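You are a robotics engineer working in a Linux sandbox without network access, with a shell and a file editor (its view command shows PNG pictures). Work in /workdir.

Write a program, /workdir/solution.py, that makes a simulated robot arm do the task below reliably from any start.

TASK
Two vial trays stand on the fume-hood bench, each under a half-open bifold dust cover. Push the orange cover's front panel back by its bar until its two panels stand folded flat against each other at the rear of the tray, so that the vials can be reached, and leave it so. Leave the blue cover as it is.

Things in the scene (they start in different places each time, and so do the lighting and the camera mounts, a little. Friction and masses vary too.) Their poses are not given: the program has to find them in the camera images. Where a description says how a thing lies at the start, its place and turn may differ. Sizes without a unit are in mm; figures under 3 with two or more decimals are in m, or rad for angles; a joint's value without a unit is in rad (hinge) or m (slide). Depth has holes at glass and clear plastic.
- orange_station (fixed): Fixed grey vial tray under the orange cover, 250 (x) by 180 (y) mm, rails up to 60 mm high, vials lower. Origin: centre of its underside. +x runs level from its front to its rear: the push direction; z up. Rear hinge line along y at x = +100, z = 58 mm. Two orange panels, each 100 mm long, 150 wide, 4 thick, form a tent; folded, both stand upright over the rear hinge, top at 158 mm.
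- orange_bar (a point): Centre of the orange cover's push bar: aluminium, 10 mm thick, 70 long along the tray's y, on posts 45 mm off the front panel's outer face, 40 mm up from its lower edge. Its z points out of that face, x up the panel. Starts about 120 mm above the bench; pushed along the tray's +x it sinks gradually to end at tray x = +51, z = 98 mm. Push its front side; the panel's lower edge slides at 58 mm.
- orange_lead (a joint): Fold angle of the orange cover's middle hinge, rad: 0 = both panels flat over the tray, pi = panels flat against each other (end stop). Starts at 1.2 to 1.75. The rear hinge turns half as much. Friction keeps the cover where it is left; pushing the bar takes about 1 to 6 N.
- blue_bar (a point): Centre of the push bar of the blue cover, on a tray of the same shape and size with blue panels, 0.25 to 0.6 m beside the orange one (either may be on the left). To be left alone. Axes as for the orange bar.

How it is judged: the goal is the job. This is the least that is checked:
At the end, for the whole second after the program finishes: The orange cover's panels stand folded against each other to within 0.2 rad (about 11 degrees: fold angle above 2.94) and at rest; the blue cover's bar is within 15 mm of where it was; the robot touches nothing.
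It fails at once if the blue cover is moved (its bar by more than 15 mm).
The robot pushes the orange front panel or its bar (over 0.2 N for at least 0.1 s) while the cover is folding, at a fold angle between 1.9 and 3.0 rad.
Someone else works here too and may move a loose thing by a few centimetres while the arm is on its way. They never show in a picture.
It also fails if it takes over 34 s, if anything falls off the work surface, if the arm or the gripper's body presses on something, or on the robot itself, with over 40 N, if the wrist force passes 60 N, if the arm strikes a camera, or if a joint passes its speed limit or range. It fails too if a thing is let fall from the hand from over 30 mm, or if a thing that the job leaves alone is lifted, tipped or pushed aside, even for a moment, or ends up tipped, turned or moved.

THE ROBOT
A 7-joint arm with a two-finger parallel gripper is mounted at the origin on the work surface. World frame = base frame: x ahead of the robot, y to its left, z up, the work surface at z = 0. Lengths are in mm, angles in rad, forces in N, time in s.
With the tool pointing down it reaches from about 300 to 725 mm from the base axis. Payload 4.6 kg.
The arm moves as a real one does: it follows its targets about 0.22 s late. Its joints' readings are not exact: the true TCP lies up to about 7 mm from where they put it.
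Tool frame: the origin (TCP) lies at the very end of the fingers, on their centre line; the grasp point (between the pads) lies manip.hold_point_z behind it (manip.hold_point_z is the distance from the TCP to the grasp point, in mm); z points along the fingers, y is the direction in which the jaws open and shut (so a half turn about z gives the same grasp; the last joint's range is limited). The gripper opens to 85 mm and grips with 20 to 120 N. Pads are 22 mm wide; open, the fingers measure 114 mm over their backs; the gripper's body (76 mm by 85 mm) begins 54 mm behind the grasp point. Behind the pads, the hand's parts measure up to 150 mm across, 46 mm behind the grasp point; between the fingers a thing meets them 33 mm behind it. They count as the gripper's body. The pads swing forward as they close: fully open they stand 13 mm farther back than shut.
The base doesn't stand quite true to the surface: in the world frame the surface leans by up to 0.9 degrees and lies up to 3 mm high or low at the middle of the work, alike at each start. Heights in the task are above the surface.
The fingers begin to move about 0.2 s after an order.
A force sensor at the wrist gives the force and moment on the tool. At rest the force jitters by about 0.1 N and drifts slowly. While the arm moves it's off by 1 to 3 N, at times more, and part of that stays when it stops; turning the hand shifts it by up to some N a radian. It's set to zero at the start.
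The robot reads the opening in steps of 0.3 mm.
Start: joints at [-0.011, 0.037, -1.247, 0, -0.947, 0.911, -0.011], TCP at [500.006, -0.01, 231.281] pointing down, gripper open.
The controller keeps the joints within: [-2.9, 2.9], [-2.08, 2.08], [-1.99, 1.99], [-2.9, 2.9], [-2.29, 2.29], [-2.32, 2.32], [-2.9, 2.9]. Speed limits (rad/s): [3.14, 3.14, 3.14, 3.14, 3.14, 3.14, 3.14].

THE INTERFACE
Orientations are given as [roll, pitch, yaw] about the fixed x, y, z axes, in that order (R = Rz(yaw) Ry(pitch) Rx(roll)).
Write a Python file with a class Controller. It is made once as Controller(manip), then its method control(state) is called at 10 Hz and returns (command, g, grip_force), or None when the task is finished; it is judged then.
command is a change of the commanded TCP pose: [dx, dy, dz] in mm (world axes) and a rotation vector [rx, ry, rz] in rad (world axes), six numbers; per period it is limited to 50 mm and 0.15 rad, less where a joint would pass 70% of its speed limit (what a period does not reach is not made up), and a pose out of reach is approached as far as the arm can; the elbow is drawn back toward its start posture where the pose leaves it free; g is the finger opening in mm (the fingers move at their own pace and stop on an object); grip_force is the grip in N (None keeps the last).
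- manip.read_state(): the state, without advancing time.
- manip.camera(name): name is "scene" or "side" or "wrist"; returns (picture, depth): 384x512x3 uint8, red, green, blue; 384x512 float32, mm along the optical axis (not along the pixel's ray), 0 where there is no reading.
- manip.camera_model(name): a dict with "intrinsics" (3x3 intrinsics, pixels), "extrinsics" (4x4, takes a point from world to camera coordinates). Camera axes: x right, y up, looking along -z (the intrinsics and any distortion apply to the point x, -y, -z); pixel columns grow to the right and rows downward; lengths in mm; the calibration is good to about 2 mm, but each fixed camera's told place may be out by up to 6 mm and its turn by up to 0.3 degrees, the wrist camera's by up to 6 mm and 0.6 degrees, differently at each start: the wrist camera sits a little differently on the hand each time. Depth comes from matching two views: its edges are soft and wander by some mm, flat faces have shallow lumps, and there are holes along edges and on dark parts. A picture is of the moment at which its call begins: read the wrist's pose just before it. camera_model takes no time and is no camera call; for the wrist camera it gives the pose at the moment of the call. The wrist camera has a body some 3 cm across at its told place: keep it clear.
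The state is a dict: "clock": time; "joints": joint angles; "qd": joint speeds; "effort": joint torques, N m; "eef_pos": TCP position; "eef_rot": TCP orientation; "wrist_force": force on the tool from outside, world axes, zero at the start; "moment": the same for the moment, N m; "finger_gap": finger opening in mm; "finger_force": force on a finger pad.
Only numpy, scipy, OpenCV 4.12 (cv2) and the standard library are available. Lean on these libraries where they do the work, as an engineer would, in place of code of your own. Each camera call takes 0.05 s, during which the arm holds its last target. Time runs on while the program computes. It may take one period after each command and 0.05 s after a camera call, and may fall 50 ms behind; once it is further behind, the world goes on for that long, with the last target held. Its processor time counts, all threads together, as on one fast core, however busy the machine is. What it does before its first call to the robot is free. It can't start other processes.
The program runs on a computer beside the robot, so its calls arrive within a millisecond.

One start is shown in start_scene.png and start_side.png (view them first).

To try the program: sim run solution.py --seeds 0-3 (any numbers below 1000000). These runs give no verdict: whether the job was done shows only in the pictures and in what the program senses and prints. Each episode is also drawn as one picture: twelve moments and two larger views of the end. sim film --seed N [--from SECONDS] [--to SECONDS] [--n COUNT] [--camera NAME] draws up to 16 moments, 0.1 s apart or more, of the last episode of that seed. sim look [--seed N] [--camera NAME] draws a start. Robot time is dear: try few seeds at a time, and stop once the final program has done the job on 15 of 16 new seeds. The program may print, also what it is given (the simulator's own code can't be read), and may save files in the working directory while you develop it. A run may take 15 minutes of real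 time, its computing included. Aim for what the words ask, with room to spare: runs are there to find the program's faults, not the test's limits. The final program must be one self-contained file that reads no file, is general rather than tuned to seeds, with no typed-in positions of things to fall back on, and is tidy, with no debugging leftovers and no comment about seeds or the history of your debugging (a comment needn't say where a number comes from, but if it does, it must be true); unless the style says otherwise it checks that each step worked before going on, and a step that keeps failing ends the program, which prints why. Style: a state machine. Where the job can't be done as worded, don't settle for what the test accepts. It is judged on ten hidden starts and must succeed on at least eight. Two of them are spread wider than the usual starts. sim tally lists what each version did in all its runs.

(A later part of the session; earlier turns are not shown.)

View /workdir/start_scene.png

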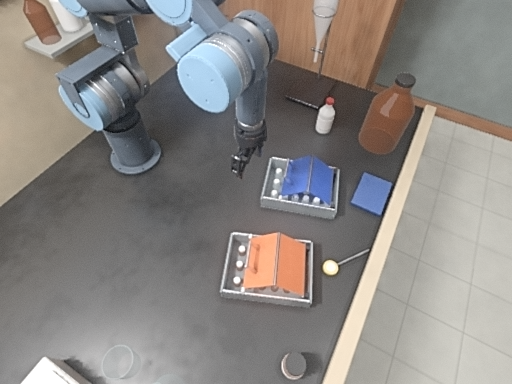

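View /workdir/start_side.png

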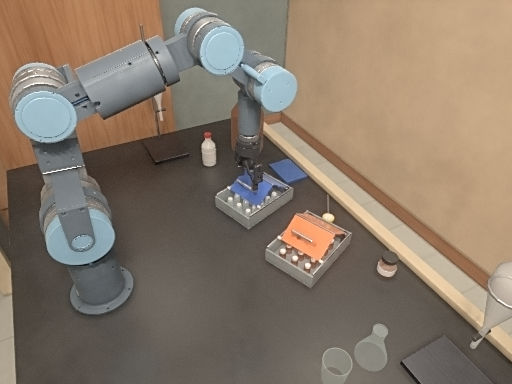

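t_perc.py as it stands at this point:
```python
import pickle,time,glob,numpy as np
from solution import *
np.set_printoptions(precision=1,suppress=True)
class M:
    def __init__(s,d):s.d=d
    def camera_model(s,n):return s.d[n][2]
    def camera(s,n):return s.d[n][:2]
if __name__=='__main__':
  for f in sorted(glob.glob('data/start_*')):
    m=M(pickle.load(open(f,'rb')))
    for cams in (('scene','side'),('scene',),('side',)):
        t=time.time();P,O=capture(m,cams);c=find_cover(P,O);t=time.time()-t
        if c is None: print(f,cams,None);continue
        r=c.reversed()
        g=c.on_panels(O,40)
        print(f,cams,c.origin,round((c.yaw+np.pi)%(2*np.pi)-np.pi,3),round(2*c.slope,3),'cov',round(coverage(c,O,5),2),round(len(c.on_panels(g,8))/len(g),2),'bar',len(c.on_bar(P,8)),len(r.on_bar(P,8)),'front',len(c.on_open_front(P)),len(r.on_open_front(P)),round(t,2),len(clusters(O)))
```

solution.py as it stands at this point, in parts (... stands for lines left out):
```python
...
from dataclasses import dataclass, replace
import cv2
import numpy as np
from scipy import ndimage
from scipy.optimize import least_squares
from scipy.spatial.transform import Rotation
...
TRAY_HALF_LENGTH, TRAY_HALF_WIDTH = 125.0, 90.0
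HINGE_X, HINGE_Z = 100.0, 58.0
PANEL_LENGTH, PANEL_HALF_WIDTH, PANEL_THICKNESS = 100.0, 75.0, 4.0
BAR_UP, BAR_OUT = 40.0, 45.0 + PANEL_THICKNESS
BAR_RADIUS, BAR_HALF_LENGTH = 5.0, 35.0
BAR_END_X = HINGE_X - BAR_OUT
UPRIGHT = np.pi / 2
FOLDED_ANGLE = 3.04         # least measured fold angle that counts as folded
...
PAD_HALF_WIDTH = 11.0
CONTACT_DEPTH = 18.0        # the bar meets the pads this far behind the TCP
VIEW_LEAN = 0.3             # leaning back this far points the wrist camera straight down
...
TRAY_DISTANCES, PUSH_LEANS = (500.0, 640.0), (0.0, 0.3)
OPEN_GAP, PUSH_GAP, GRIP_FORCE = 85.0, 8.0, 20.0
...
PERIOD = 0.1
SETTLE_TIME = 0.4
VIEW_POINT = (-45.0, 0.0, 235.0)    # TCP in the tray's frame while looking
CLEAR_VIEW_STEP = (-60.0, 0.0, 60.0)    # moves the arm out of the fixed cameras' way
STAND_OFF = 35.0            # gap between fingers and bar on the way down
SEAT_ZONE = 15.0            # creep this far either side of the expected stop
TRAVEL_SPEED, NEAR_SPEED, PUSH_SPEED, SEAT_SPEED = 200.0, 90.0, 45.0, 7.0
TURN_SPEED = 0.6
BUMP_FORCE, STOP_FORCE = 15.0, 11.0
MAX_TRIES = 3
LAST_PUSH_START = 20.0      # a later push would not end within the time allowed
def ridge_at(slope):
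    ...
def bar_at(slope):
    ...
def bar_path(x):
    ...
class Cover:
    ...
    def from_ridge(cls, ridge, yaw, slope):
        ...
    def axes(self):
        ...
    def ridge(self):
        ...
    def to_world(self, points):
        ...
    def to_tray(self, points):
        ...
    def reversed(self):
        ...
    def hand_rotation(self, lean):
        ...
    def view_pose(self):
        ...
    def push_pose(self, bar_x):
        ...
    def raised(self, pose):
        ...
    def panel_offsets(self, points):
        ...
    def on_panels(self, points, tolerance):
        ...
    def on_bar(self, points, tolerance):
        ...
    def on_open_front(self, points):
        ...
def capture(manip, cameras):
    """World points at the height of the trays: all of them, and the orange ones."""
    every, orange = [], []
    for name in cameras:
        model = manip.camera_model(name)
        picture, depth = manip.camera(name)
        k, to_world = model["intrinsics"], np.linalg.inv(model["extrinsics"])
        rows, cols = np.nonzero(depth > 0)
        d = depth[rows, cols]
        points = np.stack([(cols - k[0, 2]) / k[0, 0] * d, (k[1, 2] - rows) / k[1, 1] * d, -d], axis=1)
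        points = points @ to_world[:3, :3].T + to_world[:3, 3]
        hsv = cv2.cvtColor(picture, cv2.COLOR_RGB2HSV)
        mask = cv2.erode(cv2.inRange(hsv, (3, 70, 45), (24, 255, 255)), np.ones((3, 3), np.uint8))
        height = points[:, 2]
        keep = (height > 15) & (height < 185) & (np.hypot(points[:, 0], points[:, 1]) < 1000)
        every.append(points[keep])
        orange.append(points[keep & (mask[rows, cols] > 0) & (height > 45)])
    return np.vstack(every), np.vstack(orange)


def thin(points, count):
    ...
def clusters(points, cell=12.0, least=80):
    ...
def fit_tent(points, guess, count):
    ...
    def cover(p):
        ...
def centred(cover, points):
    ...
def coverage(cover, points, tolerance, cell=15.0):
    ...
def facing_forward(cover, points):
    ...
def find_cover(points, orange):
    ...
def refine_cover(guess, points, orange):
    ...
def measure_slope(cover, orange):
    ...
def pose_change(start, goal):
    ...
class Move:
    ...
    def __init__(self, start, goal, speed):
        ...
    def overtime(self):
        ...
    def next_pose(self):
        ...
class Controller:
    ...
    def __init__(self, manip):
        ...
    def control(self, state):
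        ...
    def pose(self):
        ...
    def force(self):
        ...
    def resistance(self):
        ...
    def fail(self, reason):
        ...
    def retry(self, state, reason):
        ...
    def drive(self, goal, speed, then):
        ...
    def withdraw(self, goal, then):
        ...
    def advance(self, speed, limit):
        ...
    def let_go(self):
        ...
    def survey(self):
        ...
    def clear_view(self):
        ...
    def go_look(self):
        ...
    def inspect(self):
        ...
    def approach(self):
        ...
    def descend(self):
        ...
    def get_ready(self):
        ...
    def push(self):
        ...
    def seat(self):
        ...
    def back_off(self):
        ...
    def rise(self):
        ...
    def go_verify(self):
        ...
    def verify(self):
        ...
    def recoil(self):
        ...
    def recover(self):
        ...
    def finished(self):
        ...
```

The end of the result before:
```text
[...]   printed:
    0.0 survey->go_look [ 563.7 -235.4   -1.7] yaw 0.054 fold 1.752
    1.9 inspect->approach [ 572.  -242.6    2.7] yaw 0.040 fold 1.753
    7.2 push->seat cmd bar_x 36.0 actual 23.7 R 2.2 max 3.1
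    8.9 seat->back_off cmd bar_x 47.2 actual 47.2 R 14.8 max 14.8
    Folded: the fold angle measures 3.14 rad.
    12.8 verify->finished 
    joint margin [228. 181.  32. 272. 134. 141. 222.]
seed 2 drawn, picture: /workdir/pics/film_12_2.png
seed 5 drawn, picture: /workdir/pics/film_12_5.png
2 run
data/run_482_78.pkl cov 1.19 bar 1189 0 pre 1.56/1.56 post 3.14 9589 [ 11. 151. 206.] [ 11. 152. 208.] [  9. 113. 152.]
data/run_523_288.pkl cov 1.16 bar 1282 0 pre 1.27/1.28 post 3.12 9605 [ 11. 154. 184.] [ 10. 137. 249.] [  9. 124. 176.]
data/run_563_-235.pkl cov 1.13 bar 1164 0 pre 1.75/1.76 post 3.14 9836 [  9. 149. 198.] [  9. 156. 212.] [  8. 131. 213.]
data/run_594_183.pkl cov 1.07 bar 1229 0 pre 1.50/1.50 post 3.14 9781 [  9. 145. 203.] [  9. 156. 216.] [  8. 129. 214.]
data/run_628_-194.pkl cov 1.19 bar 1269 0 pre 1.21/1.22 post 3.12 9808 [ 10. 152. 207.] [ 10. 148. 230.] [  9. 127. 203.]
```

```bash
cd /workdir; sim film --seed 2 --from 4 --to 11 --n 6 --camera side
```

```text
picture: /workdir/pics/part_0_2.png
```

View /workdir/pics/part_0_2.png

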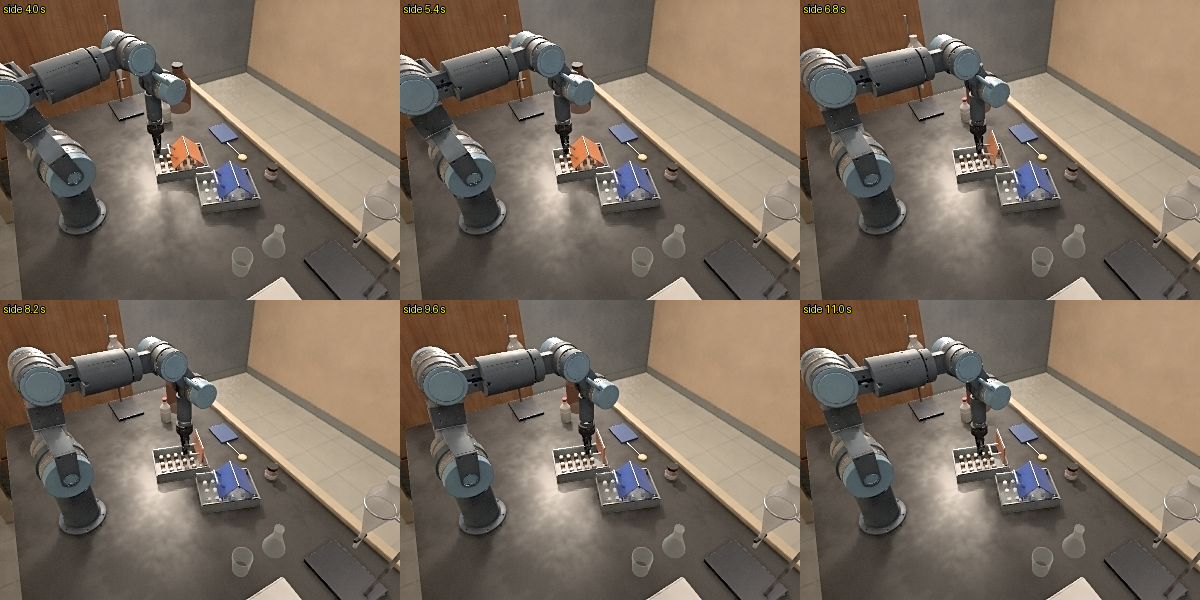

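```bash
cd /workdir; sed -i 's/cv2.inRange(hsv, (3, 70, 45)/cv2.inRange(hsv, (1, 70, 45)/' solution.py; python3 t_perc.py | grep "'scene', 'side'"; cat > fault.py <<'E'

_Dev = Controller
class Controller(_Dev):
    bumped=False; cut=False
    def control(s, st):
        n=s.state.__name__
        if n=='descend' and not s.bumped and st['eef_pos'][2]<170:
            s.bumped=True; st=dict(st,wrist_force=st['wrist_force']+[0,0,25])
        if n=='push' and not s.cut and s.bar_x>20:
            s.cut=True; st=dict(st,wrist_force=st['wrist_force']-25*s.cover.axes[:,0])
        return super().control(st)
E
cat solution.py devtail.py fault.py > dev.py; sim run dev.py --seeds 3; cat solution.py
```

```text
data/start_0.pkl ('scene', 'side') [ 628.7 -194.5   -5.8] 0.356 1.217 cov 1.08 0.93 bar 115 0 front 636 7 0.22 2
data/start_1.pkl ('scene', 'side') [482.6  78.8  -0.6] -0.292 1.529 cov 1.04 0.93 bar 29 0 front 316 1 0.2 2
data/start_2.pkl ('scene', 'side') [ 557.7 -172.    -6.6] 0.439 1.282 cov 1.08 0.94 bar 93 0 front 672 23 0.11 1
data/start_3.pkl ('scene', 'side') [595.  183.1   0.8] -0.732 1.552 cov 1.03 0.93 bar 17 0 front 492 0 0.19 2
data/start_4.pkl ('scene', 'side') [523.3 288.4   5. ] -0.294 1.292 cov 1.09 0.92 bar 19 0 front 160 1 0.18 2
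data/start_5.pkl ('scene', 'side') [ 563.7 -235.4   -1.7] 0.054 1.752 cov 1.13 0.94 bar 92 0 front 1034 12 0.26 3
seed 3: ran (27.7 s)
  peaks (forces smoothed over 0.04 s; joint_speed as a share of its limit): {'wrist_N': 16.43, 'joint_speed': 0.44}
  printed:
    0.0 survey->go_look [ 557.7 -172.    -6.6] yaw 0.439 fold 1.282
    1.7 inspect->approach [ 561.7 -178.3    6.2] yaw 0.441 fold 1.267
    3.9 descend->recoil 
    5.3 survey->go_look [ 556.2 -170.1   -6.5] yaw 0.440 fold 1.291
    6.5 inspect->approach [ 561.8 -178.2    6.2] yaw 0.442 fold 1.265
    12.2 push->back_off cmd bar_x 24.0 actual 24.0 R 27.4 max 27.4
    19.9 push->seat cmd bar_x 36.0 actual 25.1 R 1.7 max 27.5
    22.4 seat->back_off cmd bar_x 52.1 actual 52.1 R 11.7 max 11.7
    Folded: the fold angle measures 3.12 rad.
    26.2 verify->finished 
    joint margin [229. 181.  39. 264. 134. 141. 184.]
seed 3 drawn, picture: /workdir/pics/film_13_3.png
1 run
"""Fold the orange bifold cover of a vial tray by pushing its bar.

SURVEY   find the orange tent with the two fixed cameras
INSPECT  measure it closely with the wrist camera
APPROACH, DESCEND   bring the nearly shut fingers down in front of the bar
PUSH     follow the bar's path to just short of the end stop
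SEAT     creep on until the end stop is felt
BACK_OFF, RISE      leave the bar
VERIFY   measure the fold angle, and push again if the cover is not folded

Lengths are in mm, angles in rad, forces in N, times in s.
"""
from dataclasses import dataclass, replace

import cv2
import numpy as np
from scipy import ndimage
from scipy.optimize import least_squares
from scipy.spatial.transform import Rotation

# Tray and cover, in the tray's frame. A panel's slope is half the fold angle.
TRAY_HALF_LENGTH, TRAY_HALF_WIDTH = 125.0, 90.0
HINGE_X, HINGE_Z = 100.0, 58.0
PANEL_LENGTH, PANEL_HALF_WIDTH, PANEL_THICKNESS = 100.0, 75.0, 4.0
BAR_UP, BAR_OUT = 40.0, 45.0 + PANEL_THICKNESS
BAR_RADIUS, BAR_HALF_LENGTH = 5.0, 35.0
BAR_END_X = HINGE_X - BAR_OUT
UPRIGHT = np.pi / 2
FOLDED_ANGLE = 3.04         # least measured fold angle that counts as folded

# Hand.
PAD_HALF_WIDTH = 11.0
CONTACT_DEPTH = 18.0        # the bar meets the pads this far behind the TCP
VIEW_LEAN = 0.3             # leaning back this far points the wrist camera straight down
# Leaning back gains reach for a far tray but would cramp the elbow at a near one.
TRAY_DISTANCES, PUSH_LEANS = (500.0, 640.0), (0.0, 0.3)
OPEN_GAP, PUSH_GAP, GRIP_FORCE = 85.0, 8.0, 20.0

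# Motion.
PERIOD = 0.1
SETTLE_TIME = 0.4
VIEW_POINT = (-45.0, 0.0, 235.0)    # TCP in the tray's frame while looking
CLEAR_VIEW_STEP = (-60.0, 0.0, 60.0)    # moves the arm out of the fixed cameras' way
STAND_OFF = 35.0            # gap between fingers and bar on the way down
SEAT_ZONE = 15.0            # creep this far either side of the expected stop
TRAVEL_SPEED, NEAR_SPEED, PUSH_SPEED, SEAT_SPEED = 200.0, 90.0, 45.0, 7.0
TURN_SPEED = 0.6
BUMP_FORCE, STOP_FORCE = 15.0, 11.0
MAX_TRIES = 3
LAST_PUSH_START = 20.0      # a later push would not end within the time allowed


# ---------------------------------------------------------------- geometry

def ridge_at(slope):
    """The middle hinge in the tray's frame."""
    return np.array([HINGE_X - PANEL_LENGTH * np.cos(slope), 0.0,
                     HINGE_Z + PANEL_LENGTH * np.sin(slope)])


def bar_at(slope):
    """The bar's centre in the tray's frame."""
    c, s = np.cos(slope), np.sin(slope)
    return ridge_at(slope) - (PANEL_LENGTH - BAR_UP) * np.array([c, 0.0, s]) \
        + BAR_OUT * np.array([-s, 0.0, c])


def bar_path(x):
    """The point of the bar's path at tray x, continued level past its ends."""
    path = np.array([bar_at(slope) for slope in np.linspace(0.5, UPRIGHT, 20)])
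    return np.array([x, 0.0, np.interp(x, path[:, 0], path[:, 2])])


@dataclass(frozen=True)
class Cover:
    """A tray's pose in the world and the slope of its cover's panels."""
    origin: np.ndarray
    yaw: float
    slope: float

    @classmethod
    def from_ridge(cls, ridge, yaw, slope):
        return cls(ridge - Rotation.from_euler("z", yaw).apply(ridge_at(slope)), yaw, slope)

    @property
    def axes(self):
        c, s = np.cos(self.yaw), np.sin(self.yaw)
        return np.array([[c, -s, 0.0], [s, c, 0.0], [0.0, 0.0, 1.0]])

    @property
    def ridge(self):
        return self.to_world(ridge_at(self.slope))

    def to_world(self, points):
        return np.asarray(points) @ self.axes.T + self.origin

    def to_tray(self, points):
        return (points - self.origin) @ self.axes

    def reversed(self):
        """The same tent with front and rear exchanged."""
        return Cover.from_ridge(self.ridge, self.yaw + np.pi, self.slope)

    def hand_rotation(self, lean):
        """Fingers down, jaws along the bar, the hand leaning back from the cover."""
        return Rotation.from_euler("xyz", [np.pi, -lean, self.yaw])

    def view_pose(self):
        return self.to_world(VIEW_POINT), self.hand_rotation(VIEW_LEAN)

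    def push_pose(self, bar_x):
        """The TCP's pose when the fingers touch a bar at tray x = bar_x."""
        rotation = self.hand_rotation(np.interp(np.hypot(*self.origin[:2]), TRAY_DISTANCES, PUSH_LEANS))
        offset = rotation.apply([-(PAD_HALF_WIDTH + BAR_RADIUS), 0.0, CONTACT_DEPTH])
        return self.to_world(bar_path(bar_x)) + offset, rotation

    def raised(self, pose):
        """The pose lifted to viewing height, clear of both covers."""
        return np.append(pose[0][:2], self.origin[2] + VIEW_POINT[2]), pose[1]

    def panel_offsets(self, points):
        """Each point's offset from the nearer panel's outer face: off it, past its ends, past its sides."""
        x, y, z = (self.to_tray(points) - ridge_at(self.slope)).T
        c, s = np.cos(self.slope), np.sin(self.slope)
        down = np.abs(x) * c - z * s
        return np.stack([np.abs(x) * s + z * c - PANEL_THICKNESS,
                         down - np.clip(down, 0.0, PANEL_LENGTH),
                         y - np.clip(y, -PANEL_HALF_WIDTH, PANEL_HALF_WIDTH)], axis=1)

    def on_panels(self, points, tolerance):
        return points[np.linalg.norm(self.panel_offsets(points), axis=1) < tolerance]

    def on_bar(self, points, tolerance):
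        x, y, z = (self.to_tray(points) - bar_at(self.slope)).T
        return points[(np.hypot(x, z) < BAR_RADIUS + tolerance) & (np.abs(y) < BAR_HALF_LENGTH)]

    def on_open_front(self, points):
        """The points on the part of the tray that the cover leaves open."""
        x, y, z = self.to_tray(points).T
        edge = HINGE_X - 2 * PANEL_LENGTH * np.cos(self.slope)
        return points[(x > -TRAY_HALF_LENGTH - 5) & (x < edge - 40)
                      & (np.abs(y) < TRAY_HALF_WIDTH + 5) & (z > 25) & (z < 70)]


# -------------------------------------------------------------- perception

def capture(manip, cameras):
    """World points at the height of the trays: all of them, and the orange ones."""
    every, orange = [], []
    for name in cameras:
        model = manip.camera_model(name)
        picture, depth = manip.camera(name)
        k, to_world = model["intrinsics"], np.linalg.inv(model["extrinsics"])
        rows, cols = np.nonzero(depth > 0)
        d = depth[rows, cols]
        points = np.stack([(cols - k[0, 2]) / k[0, 0] * d, (k[1, 2] - rows) / k[1, 1] * d, -d], axis=1)
        points = points @ to_world[:3, :3].T + to_world[:3, 3]
        hsv = cv2.cvtColor(picture, cv2.COLOR_RGB2HSV)
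        mask = cv2.erode(cv2.inRange(hsv, (1, 70, 45), (24, 255, 255)), np.ones((3, 3), np.uint8))
        height = points[:, 2]
        keep = (height > 15) & (height < 185) & (np.hypot(points[:, 0], points[:, 1]) < 1000)
        every.append(points[keep])
        orange.append(points[keep & (mask[rows, cols] > 0) & (height > 45)])
    return np.vstack(every), np.vstack(orange)


def thin(points, count):
    return points[::max(1, len(points) // count)]


def clusters(points, cell=12.0, least=80):
    """Groups of points that hang together as seen from above."""
    if len(points) < least:
        return []
    cells = ((points[:, :2] - points[:, :2].min(axis=0)) / cell).astype(int)
    grid = np.zeros(cells.max(axis=0) + 1, bool)
    grid[tuple(cells.T)] = True
    labels = ndimage.label(ndimage.binary_dilation(grid), np.ones((3, 3)))[0][tuple(cells.T)]
    return [points[labels == label] for label in np.flatnonzero(np.bincount(labels) >= least)]


def fit_tent(points, guess, count):
    """The cover whose panels best fit the points, starting from a guess."""
    sample = thin(points, count)

    def cover(p):
        return Cover(p[:3], p[3], p[4])

    fit = least_squares(lambda p: cover(p).panel_offsets(sample).ravel(),
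                        [*guess.origin, guess.yaw, guess.slope], loss="cauchy", f_scale=3.0,
                        x_scale=[1, 1, 1, 0.02, 0.02], ftol=1e-3, max_nfev=25)
    return cover(fit.x)


def centred(cover, points):
    """The cover shifted sideways to the middle of the panels' visible width."""
    y = cover.to_tray(cover.on_panels(points, 6.0))[:, 1]
    return replace(cover, origin=cover.to_world([0.0, np.percentile(y, [1, 99]).mean(), 0.0]))


def coverage(cover, points, tolerance, cell=15.0):
    """About what share of the panels' area has points on it; 0 for an impossible cover."""
    if abs(cover.origin[2]) > 30 or not 0.35 < cover.slope < UPRIGHT + 0.1:
        return 0.0
    x, y, z = (cover.to_tray(cover.on_panels(points, tolerance)) - ridge_at(cover.slope)).T
    cells = np.floor(np.stack([np.copysign(np.hypot(x, z), x), y], axis=1) / cell)
    return len(np.unique(cells, axis=0)) * cell ** 2 / (4 * PANEL_LENGTH * PANEL_HALF_WIDTH)


def facing_forward(cover, points):
    """Of the tent's two readings, the one with the bar and the open tray at its front."""
    return max((cover, cover.reversed()),
               key=lambda c: 3 * len(c.on_bar(points, 8.0)) + len(c.on_open_front(points)))


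def find_cover(points, orange):
    """Search the whole bench for the orange tent; None if it is not seen."""
    best, best_score = None, 0.3
    for group in clusters(orange):
        if np.ptp(group[:, :2], axis=0).max() > 400:
            continue
        ridge = np.append(np.median(group[:, :2], axis=0), ridge_at(0.75)[2])
        for yaw in np.arange(4) * np.pi / 4:
            cover = fit_tent(group, Cover.from_ridge(ridge, yaw, 0.75), 200)
            score = coverage(cover, group, 5.0) * len(cover.on_panels(group, 8.0)) / len(group)
            if score > best_score:
                best, best_score = cover, score
    return None if best is None else facing_forward(best, points)


def refine_cover(guess, points, orange):
    """Fit the cover to a close view; None unless its panels are well seen."""
    near = guess.on_panels(orange, 45.0)
    if len(near) < 500:
        return None
    cover = fit_tent(near, guess, 1000)
    if coverage(cover, near, 4.0) < 0.5:
        return None
    return facing_forward(centred(cover, near), points)


def measure_slope(cover, orange):
    """The panels' slope on a tray of known pose; None unless they are seen."""
    x, y, z = cover.to_tray(orange).T
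    near = thin(orange[(np.abs(x) < TRAY_HALF_LENGTH) & (np.abs(y) < PANEL_HALF_WIDTH) & (z > HINGE_Z)], 600)
    if len(near) < 200:
        return None
    slopes = np.arange(0.4, UPRIGHT + 0.06, 0.01)
    errors = [np.minimum(np.linalg.norm(replace(cover, slope=s).panel_offsets(near), axis=1), 10.0).mean()
              for s in slopes]
    return slopes[np.argmin(errors)] if min(errors) < 6.0 else None


# ----------------------------------------------------------- state machine

def pose_change(start, goal):
    """The shift and the rotation vector that take one (position, rotation) pose to another."""
    return np.concatenate([goal[0] - start[0], (goal[1] * start[1].inv()).as_rotvec()])


class Move:
    """A smooth straight move of the commanded pose."""

    def __init__(self, start, goal, speed):
        self.start, self.goal = start, goal
        self.shift, self.turn = np.split(pose_change(start, goal), 2)
        duration = max(np.linalg.norm(self.shift) / speed, np.linalg.norm(self.turn) / TURN_SPEED)
        self.steps, self.step = max(3, int(np.ceil(duration / PERIOD))), 0

    @property
    def overtime(self):
        return (self.step - self.steps) * PERIOD

    def next_pose(self):
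        self.step += 1
        t = min(1.0, self.step / self.steps)
        share = t * t * (3 - 2 * t)
        return self.start[0] + share * self.shift, Rotation.from_rotvec(share * self.turn) * self.start[1]


class Controller:
    """Each state is a method that runs once a period and returns the next state, or None to stay."""

    def __init__(self, manip):
        self.manip = manip
        self.state = self.survey
        self.sensed = None          # this period's robot state
        self.target = None          # commanded TCP position and rotation
        self.gap = OPEN_GAP
        self.move = None
        self.force_zero = None      # wrist force when the state began
        self.free_force = None      # wrist force just before the push
        self.safe_pose = None       # where to go back to after a bump
        self.cover = None
        self.bar_x = None           # tray x to which the fingers are pushing the bar
        self.tries = {}
        self.failure = None

    def control(self, state):
        self.sensed = state
        if self.target is None:
            self.target = self.pose
            self.force_zero = self.force
        before = self.target
        following = self.state()
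        if following is not None:
            self.state, self.move, self.force_zero = following, None, self.force
        if self.state == self.finished:
            return None
        return pose_change(before, self.target), self.gap, GRIP_FORCE

    # Helpers.

    @property
    def pose(self):
        return np.array(self.sensed["eef_pos"], float), Rotation.from_euler("xyz", self.sensed["eef_rot"])

    @property
    def force(self):
        return np.array(self.sensed["wrist_force"], float)

    @property
    def resistance(self):
        """The force against the push."""
        return (self.free_force - self.force) @ self.cover.axes[:, 0]

    def fail(self, reason):
        print(f"Failed: {reason}.")
        return self.finished

    def retry(self, state, reason):
        """Go to the state, unless this has gone wrong too often."""
        self.tries[reason] = self.tries.get(reason, 0) + 1
        return state if self.tries[reason] < MAX_TRIES else self.fail(reason)

    def drive(self, goal, speed, then):
        """Make one period of a force-guarded move; gives `then` once the hand is there."""
        if self.move is None:
            self.move = Move(self.target, goal, speed)
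        if np.linalg.norm(self.force - self.force_zero) > BUMP_FORCE:
            self.target, self.safe_pose = self.pose, self.move.start
            return self.recoil
        self.target = self.move.next_pose()
        if self.move.overtime < SETTLE_TIME:
            return None
        shift, turn = np.split(pose_change(self.pose, self.move.goal), 2)
        if np.linalg.norm(shift) < 2.5 and np.linalg.norm(turn) < 0.02:
            return then
        if self.move.overtime < 2 * SETTLE_TIME:
            return None
        # The arm drops what it cannot reach in a period, so start afresh from where it is.
        self.target = self.pose
        return self.retry(self.state, f"the arm does not reach its pose in {self.state.__name__}")

    def withdraw(self, goal, then):
        """Make one period of a move out of contact, which no force interrupts."""
        if self.move is None:
            self.move = Move(self.target, goal, NEAR_SPEED)
        self.target = self.move.next_pose()
        return then if self.move.overtime >= SETTLE_TIME else None

    def advance(self, speed, limit):
        """Carry the fingers one period along the bar's path; True at the limit."""
        self.bar_x = min(self.bar_x + speed * PERIOD, limit)
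        self.target = self.cover.push_pose(self.bar_x)
        return self.bar_x >= limit

    def let_go(self):
        """End the push: give up the lead that the commanded pose has over the arm."""
        self.target = self.pose[0], self.target[1]
        return self.back_off

    # States.

    def survey(self):
        self.cover = find_cover(*capture(self.manip, ("scene", "side")))
        if self.cover is None:
            return self.retry(self.clear_view, "the orange cover is not found")
        return self.go_look

    def clear_view(self):
        position, rotation = self.target
        return self.drive((position + CLEAR_VIEW_STEP, rotation), TRAVEL_SPEED, self.survey)

    def go_look(self):
        self.gap = OPEN_GAP
        return self.drive(self.cover.view_pose(), TRAVEL_SPEED, self.inspect)

    def inspect(self):
        points, orange = capture(self.manip, ("wrist",))
        cover = refine_cover(self.cover, points, orange)
        if cover is None or len(cover.on_bar(points, 6.0)) < 50:
            return self.retry(self.survey, "the wrist camera does not see the cover and its bar")
        turned_about = np.cos(cover.yaw - self.cover.yaw) < 0
        self.cover = cover
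        if turned_about:
            return self.retry(self.go_look, "the cover's front cannot be told from its rear")
        return self.approach

    def approach(self):
        self.gap = PUSH_GAP
        self.bar_x = bar_at(self.cover.slope)[0] - STAND_OFF
        return self.drive(self.cover.raised(self.cover.push_pose(self.bar_x)), TRAVEL_SPEED, self.descend)

    def descend(self):
        return self.drive(self.cover.push_pose(self.bar_x), NEAR_SPEED, self.get_ready)

    def get_ready(self):
        if abs(self.sensed["finger_gap"] - PUSH_GAP) > 4.0:
            return self.retry(self.descend, "the fingers do not close")
        self.free_force = self.force
        return self.push

    def push(self):
        if self.resistance > BUMP_FORCE:
            return self.let_go()
        return self.seat if self.advance(PUSH_SPEED, BAR_END_X - SEAT_ZONE) else None

    def seat(self):
        if self.resistance > STOP_FORCE or self.advance(SEAT_SPEED, BAR_END_X + SEAT_ZONE):
            return self.let_go()
        return None

    def back_off(self):
        return self.withdraw((self.target[0] - STAND_OFF * self.cover.axes[:, 0], self.target[1]), self.rise)

    def rise(self):
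        return self.drive(self.cover.raised(self.target), NEAR_SPEED, self.go_verify)

    def go_verify(self):
        return self.drive(self.cover.view_pose(), TRAVEL_SPEED, self.verify)

    def verify(self):
        slope = measure_slope(self.cover, capture(self.manip, ("wrist",))[1])
        if slope is None:
            return self.retry(self.verify, "the cover is not seen after the push")
        if 2 * slope >= FOLDED_ANGLE:
            print(f"Folded: the fold angle measures {2 * slope:.2f} rad.")
            return self.finished
        if self.sensed["clock"] > LAST_PUSH_START:
            return self.fail(f"no time to push again, with the fold angle at {2 * slope:.2f} rad")
        self.cover = replace(self.cover, slope=slope)
        return self.retry(self.approach, "the cover does not fold")

    def recoil(self):
        return self.withdraw(self.safe_pose, self.recover)

    def recover(self):
        return self.retry(self.survey, "the hand keeps bumping into something")

    def finished(self):
        return None
```

```bash
cd /workdir; sed -i '/self.failure = None/d' solution.py; sim run solution.py --seeds 100-103 && sim run solution.py --seeds 104-107
```

```text
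seed 100: ran (16.1 s)
  peaks (forces smoothed over 0.04 s; joint_speed as a share of its limit): {'wrist_N': 16.31, 'joint_speed': 0.25}
  printed:
    Folded: the fold angle measures 3.12 rad.
seed 101: ran (15.7 s)
  peaks (forces smoothed over 0.04 s; joint_speed as a share of its limit): {'wrist_N': 19.28, 'joint_speed': 0.24}
  printed:
    Folded: the fold angle measures 3.12 rad.
seed 102: ran (15.06 s, 0.06 s of it while the program computed)
  peaks (forces smoothed over 0.04 s; joint_speed as a share of its limit): {'wrist_N': 18.48, 'joint_speed': 0.4}
  printed:
    Folded: the fold angle measures 3.14 rad.
seed 103: ran (15.36 s, 0.06 s of it while the program computed)
  peaks (forces smoothed over 0.04 s; joint_speed as a share of its limit): {'wrist_N': 19.14, 'joint_speed': 0.34}
  printed:
    Folded: the fold angle measures 3.12 rad.
seed 100 drawn, picture: /workdir/pics/film_17_100.png
seed 101 drawn, picture: /workdir/pics/film_17_101.png
seed 102 drawn, picture: /workdir/pics/film_17_102.png
seed 103 drawn, picture: /workdir/pics/film_17_103.png
4 run
seed 104: ran (15.0 s)
  peaks (forces smoothed over 0.04 s; joint_speed as a share of its limit): {'wrist_N': 17.67, 'joint_speed': 0.28}
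  printed:
    Folded: the fold angle measures 3.14 rad.
seed 105: ran (14.5 s)
  peaks (forces smoothed over 0.04 s; joint_speed as a share of its limit): {'wrist_N': 19.3, 'joint_speed': 0.23}
  printed:
    Folded: the fold angle measures 3.12 rad.
seed 106: ran (14.7 s)
  peaks (forces smoothed over 0.04 s; joint_speed as a share of its limit): {'wrist_N': 22.32, 'joint_speed': 0.16}
  printed:
    Folded: the fold angle measures 3.12 rad.
seed 107: ran (14.3 s)
  peaks (forces smoothed over 0.04 s; joint_speed as a share of its limit): {'wrist_N': 19.0, 'joint_speed': 0.23}
  printed:
    Folded: the fold angle measures 3.14 rad.
seed 104 drawn, picture: /workdir/pics/film_21_104.png
seed 105 drawn, picture: /workdir/pics/film_21_105.png
seed 106 drawn, picture: /workdir/pics/film_21_106.png
seed 107 drawn, picture: /workdir/pics/film_21_107.png
4 run
```

```bash
cd /workdir; sim run solution.py --seeds 108-111 && sim run solution.py --seeds 112-115; python3 - <<'E'
import cv2,glob,numpy as np
for k,r in enumerate((range(100,108),range(108,116))):
    t=[]
    for s in r:
        im=cv2.imread(glob.glob(f'pics/film_*_{s}.png')[0])
        a=cv2.resize(im[0:225,0:300],(400,300));b=cv2.resize(im[450:675,900:1200],(400,300));c=cv2.resize(im[675:,0:600],(400,300))
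        cv2.putText(a,str(s),(5,290),0,0.8,(0,255,255),2)
        t.append(np.vstack([a,b,c]))
    cv2.imwrite(f'sheet{k}.png',np.vstack([np.hstack(t[:4]),np.hstack(t[4:])]))
E
sim tally
```

View /workdir/sheet0.png

View /workdir/sheet1.png

```text
seed 108: ran (15.2 s)
  peaks (forces smoothed over 0.04 s; joint_speed as a share of its limit): {'wrist_N': 19.71, 'joint_speed': 0.35}
  printed:
    Folded: the fold angle measures 3.14 rad.
seed 109: ran (14.4 s)
  peaks (forces smoothed over 0.04 s; joint_speed as a share of its limit): {'wrist_N': 19.33, 'joint_speed': 0.17}
  printed:
    Folded: the fold angle measures 3.14 rad.
seed 110: ran (14.8 s)
  peaks (forces smoothed over 0.04 s; joint_speed as a share of its limit): {'wrist_N': 20.34, 'joint_speed': 0.17}
  printed:
    Folded: the fold angle measures 3.12 rad.
seed 111: ran (14.66 s, 0.06 s of it while the program computed)
  peaks (forces smoothed over 0.04 s; joint_speed as a share of its limit): {'wrist_N': 17.84, 'joint_speed': 0.22}
  printed:
    Folded: the fold angle measures 3.10 rad.
seed 108 drawn, picture: /workdir/pics/film_25_108.png
seed 109 drawn, picture: /workdir/pics/film_25_109.png
seed 110 drawn, picture: /workdir/pics/film_25_110.png
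seed 111 drawn, picture: /workdir/pics/film_25_111.png
4 run
seed 112: ran (15.4 s)
  peaks (forces smoothed over 0.04 s; joint_speed as a share of its limit): {'wrist_N': 19.39, 'joint_speed': 0.22}
  printed:
    Folded: the fold angle measures 3.14 rad.
seed 113: ran (14.2 s)
  peaks (forces smoothed over 0.04 s; joint_speed as a share of its limit): {'wrist_N': 23.67, 'joint_speed': 0.39}
  printed:
    Folded: the fold angle measures 3.12 rad.
seed 114: ran (14.9 s)
  peaks (forces smoothed over 0.04 s; joint_speed as a share of its limit): {'wrist_N': 19.94, 'joint_speed': 0.39}
  printed:
    Folded: the fold angle measures 3.12 rad.
seed 115: ran (14.8 s)
  peaks (forces smoothed over 0.04 s; joint_speed as a share of its limit): {'wrist_N': 22.16, 'joint_speed': 0.31}
  printed:
    Folded: the fold angle measures 3.12 rad.
seed 112 drawn, picture: /workdir/pics/film_29_112.png
seed 113 drawn, picture: /workdir/pics/film_29_113.png
seed 114 drawn, picture: /workdir/pics/film_29_114.png
seed 115 drawn, picture: /workdir/pics/film_29_115.png
4 run
version 1, grab.py: 6 runs, on seeds 1-6; peak wrist force 0 N, highest fall 0 mm, largest shift of a thing to be left alone 0 mm
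version 2, dev.py: 1 runs, on seeds 1; peak wrist force 22 N, highest fall 0 mm, largest shift of a thing to be left alone 0 mm
version 3, dev.py: 3 runs, on seeds 2,4,6; peak wrist force 21 N, highest fall 0 mm, largest shift of a thing to be left alone 0 mm
version 4, dev.py: 2 runs, on seeds 2,5; peak wrist force 19 N, highest fall 0 mm, largest shift of a thing to be left alone 0 mm
version 5, dev.py: 1 runs, on seeds 3; peak wrist force 16 N, highest fall 0 mm, largest shift of a thing to be left alone 0 mm
version 6, solution.py as it stands: 16 runs, on seeds 100-115; peak wrist force 24 N, highest fall 0 mm, largest shift of a thing to be left alone 0 mm
```

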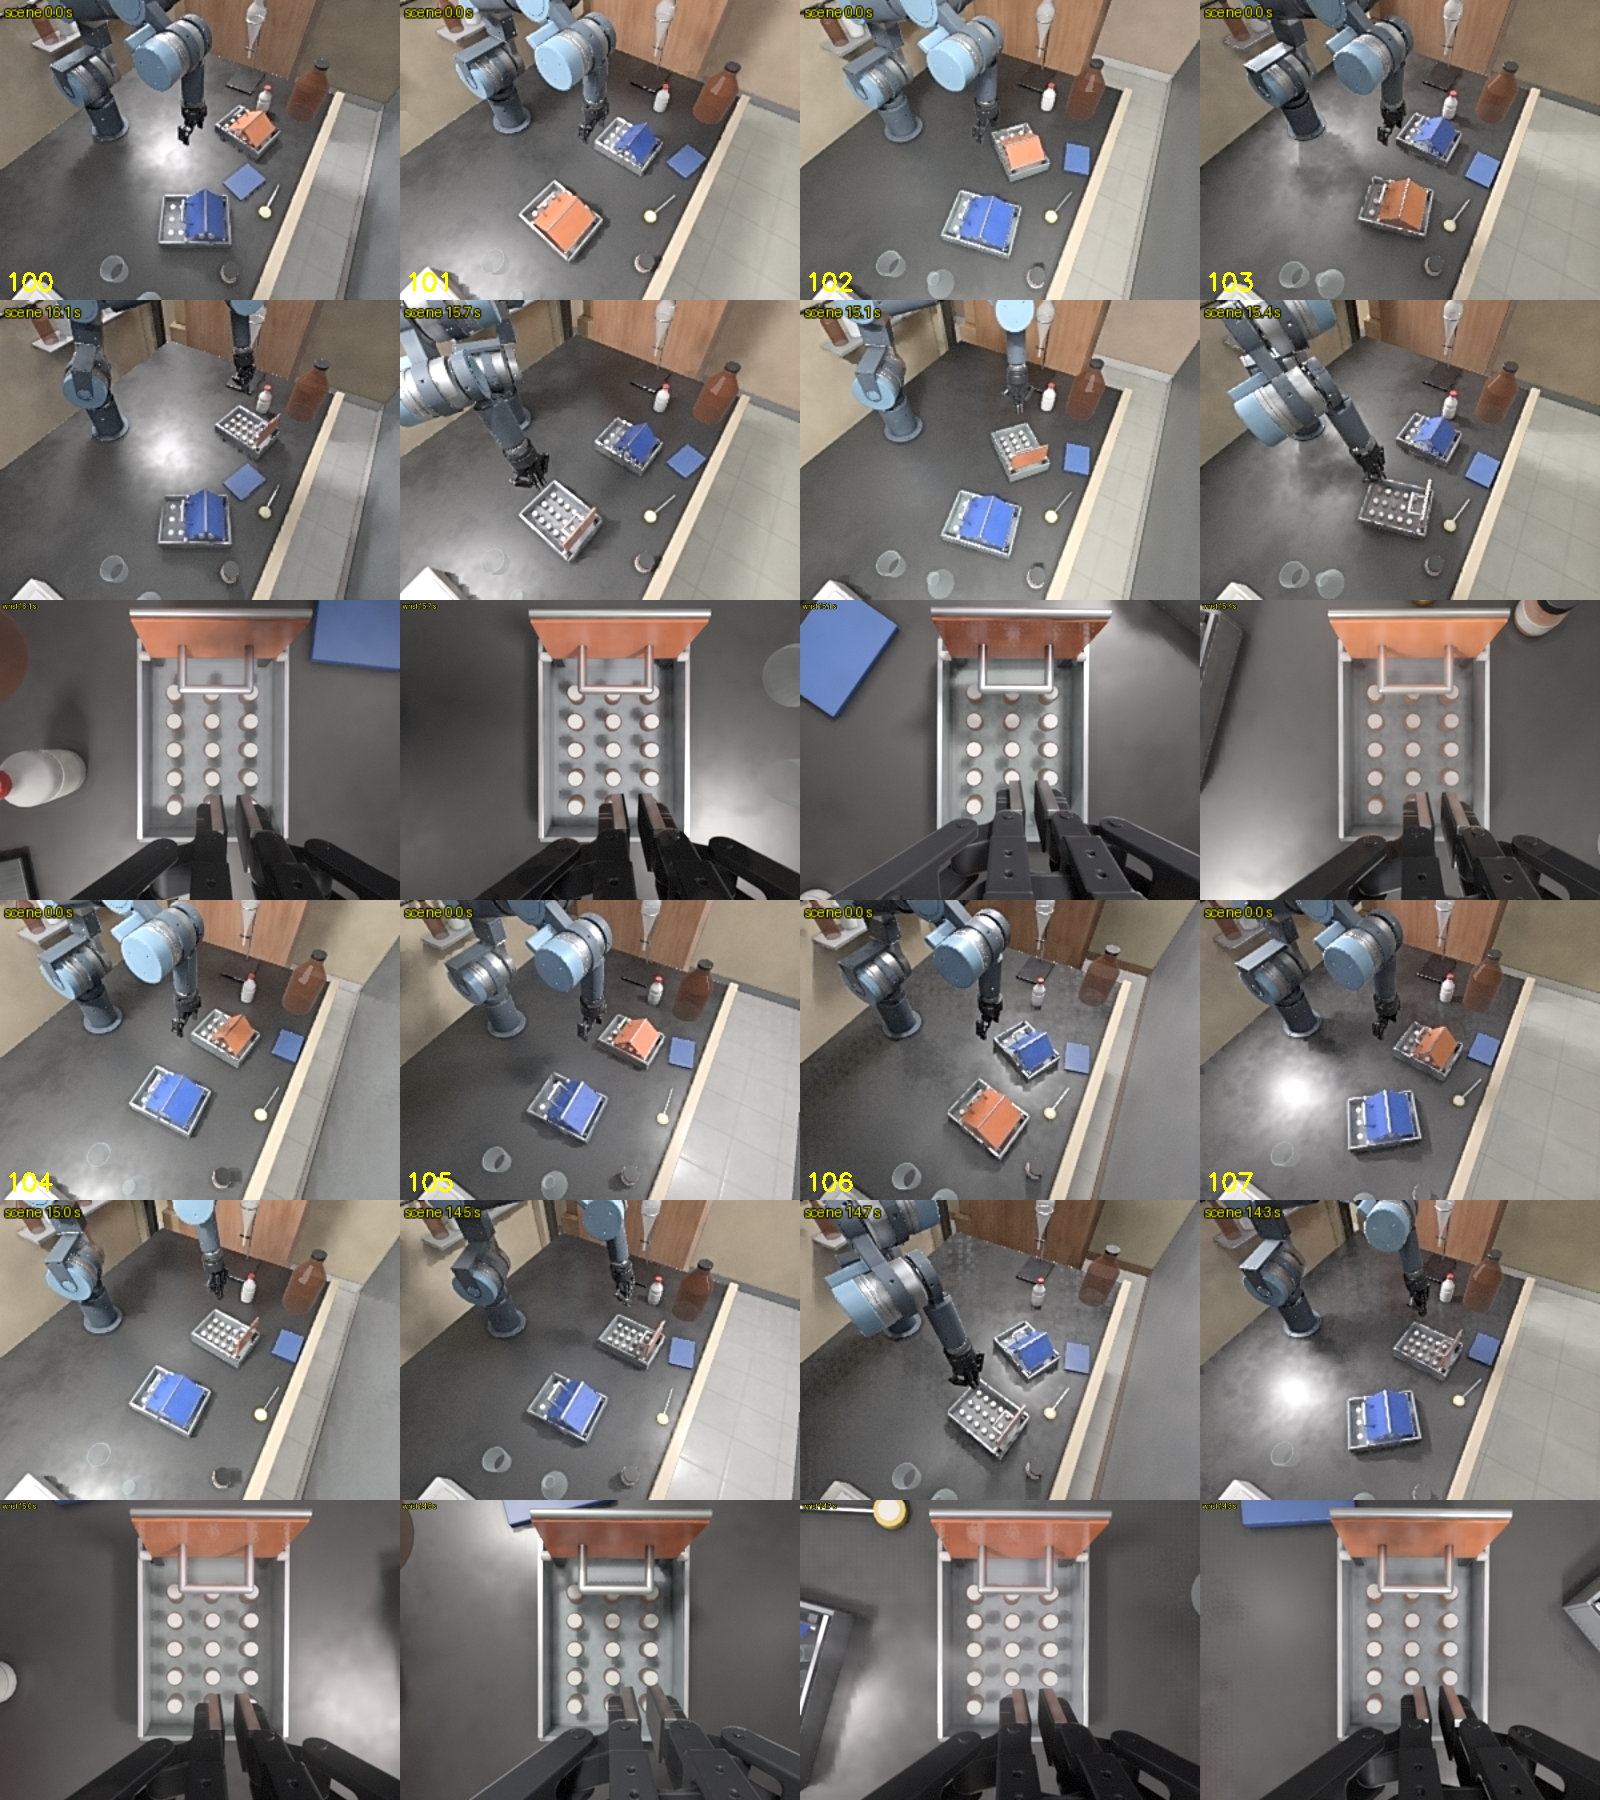

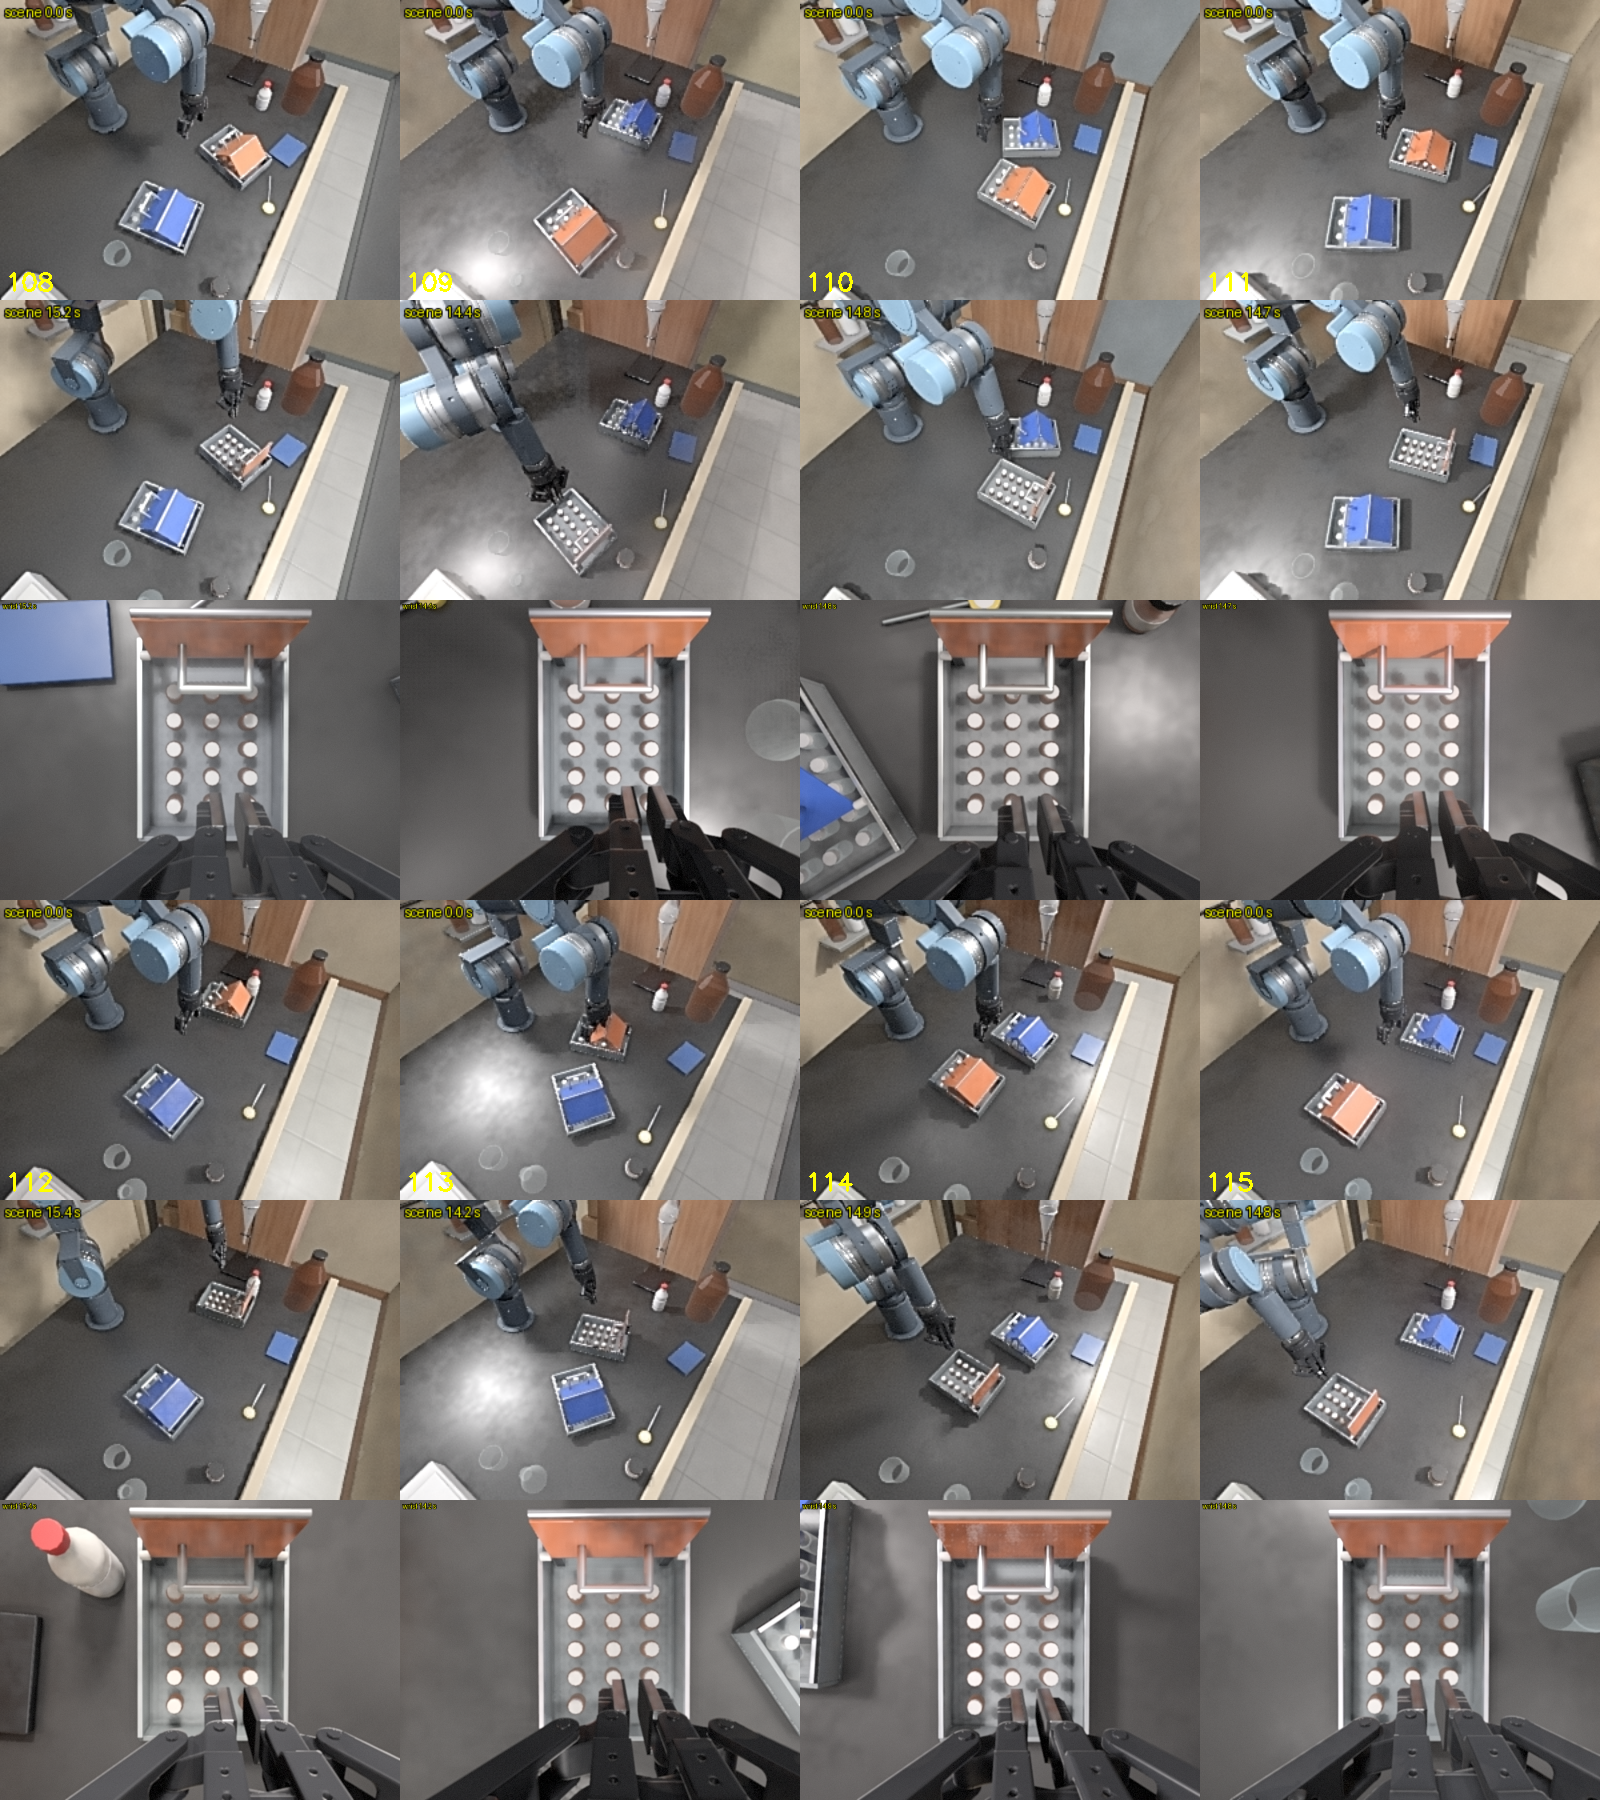

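```bash
cd /workdir; rm -rf an.py dev.py devtail.py fault.py grab.py kin.py t_perc.py t_wrist.py top.py viz.py m.png sheet?.png data __pycache__; ls; sim tally | tail -1
```

```text
pics
solution.py
start_scene.png
start_side.png
version 6, solution.py as it stands: 16 runs, on seeds 100-115; peak wrist force 24 N, highest fall 0 mm, largest shift of a thing to be left alone 0 mm
```

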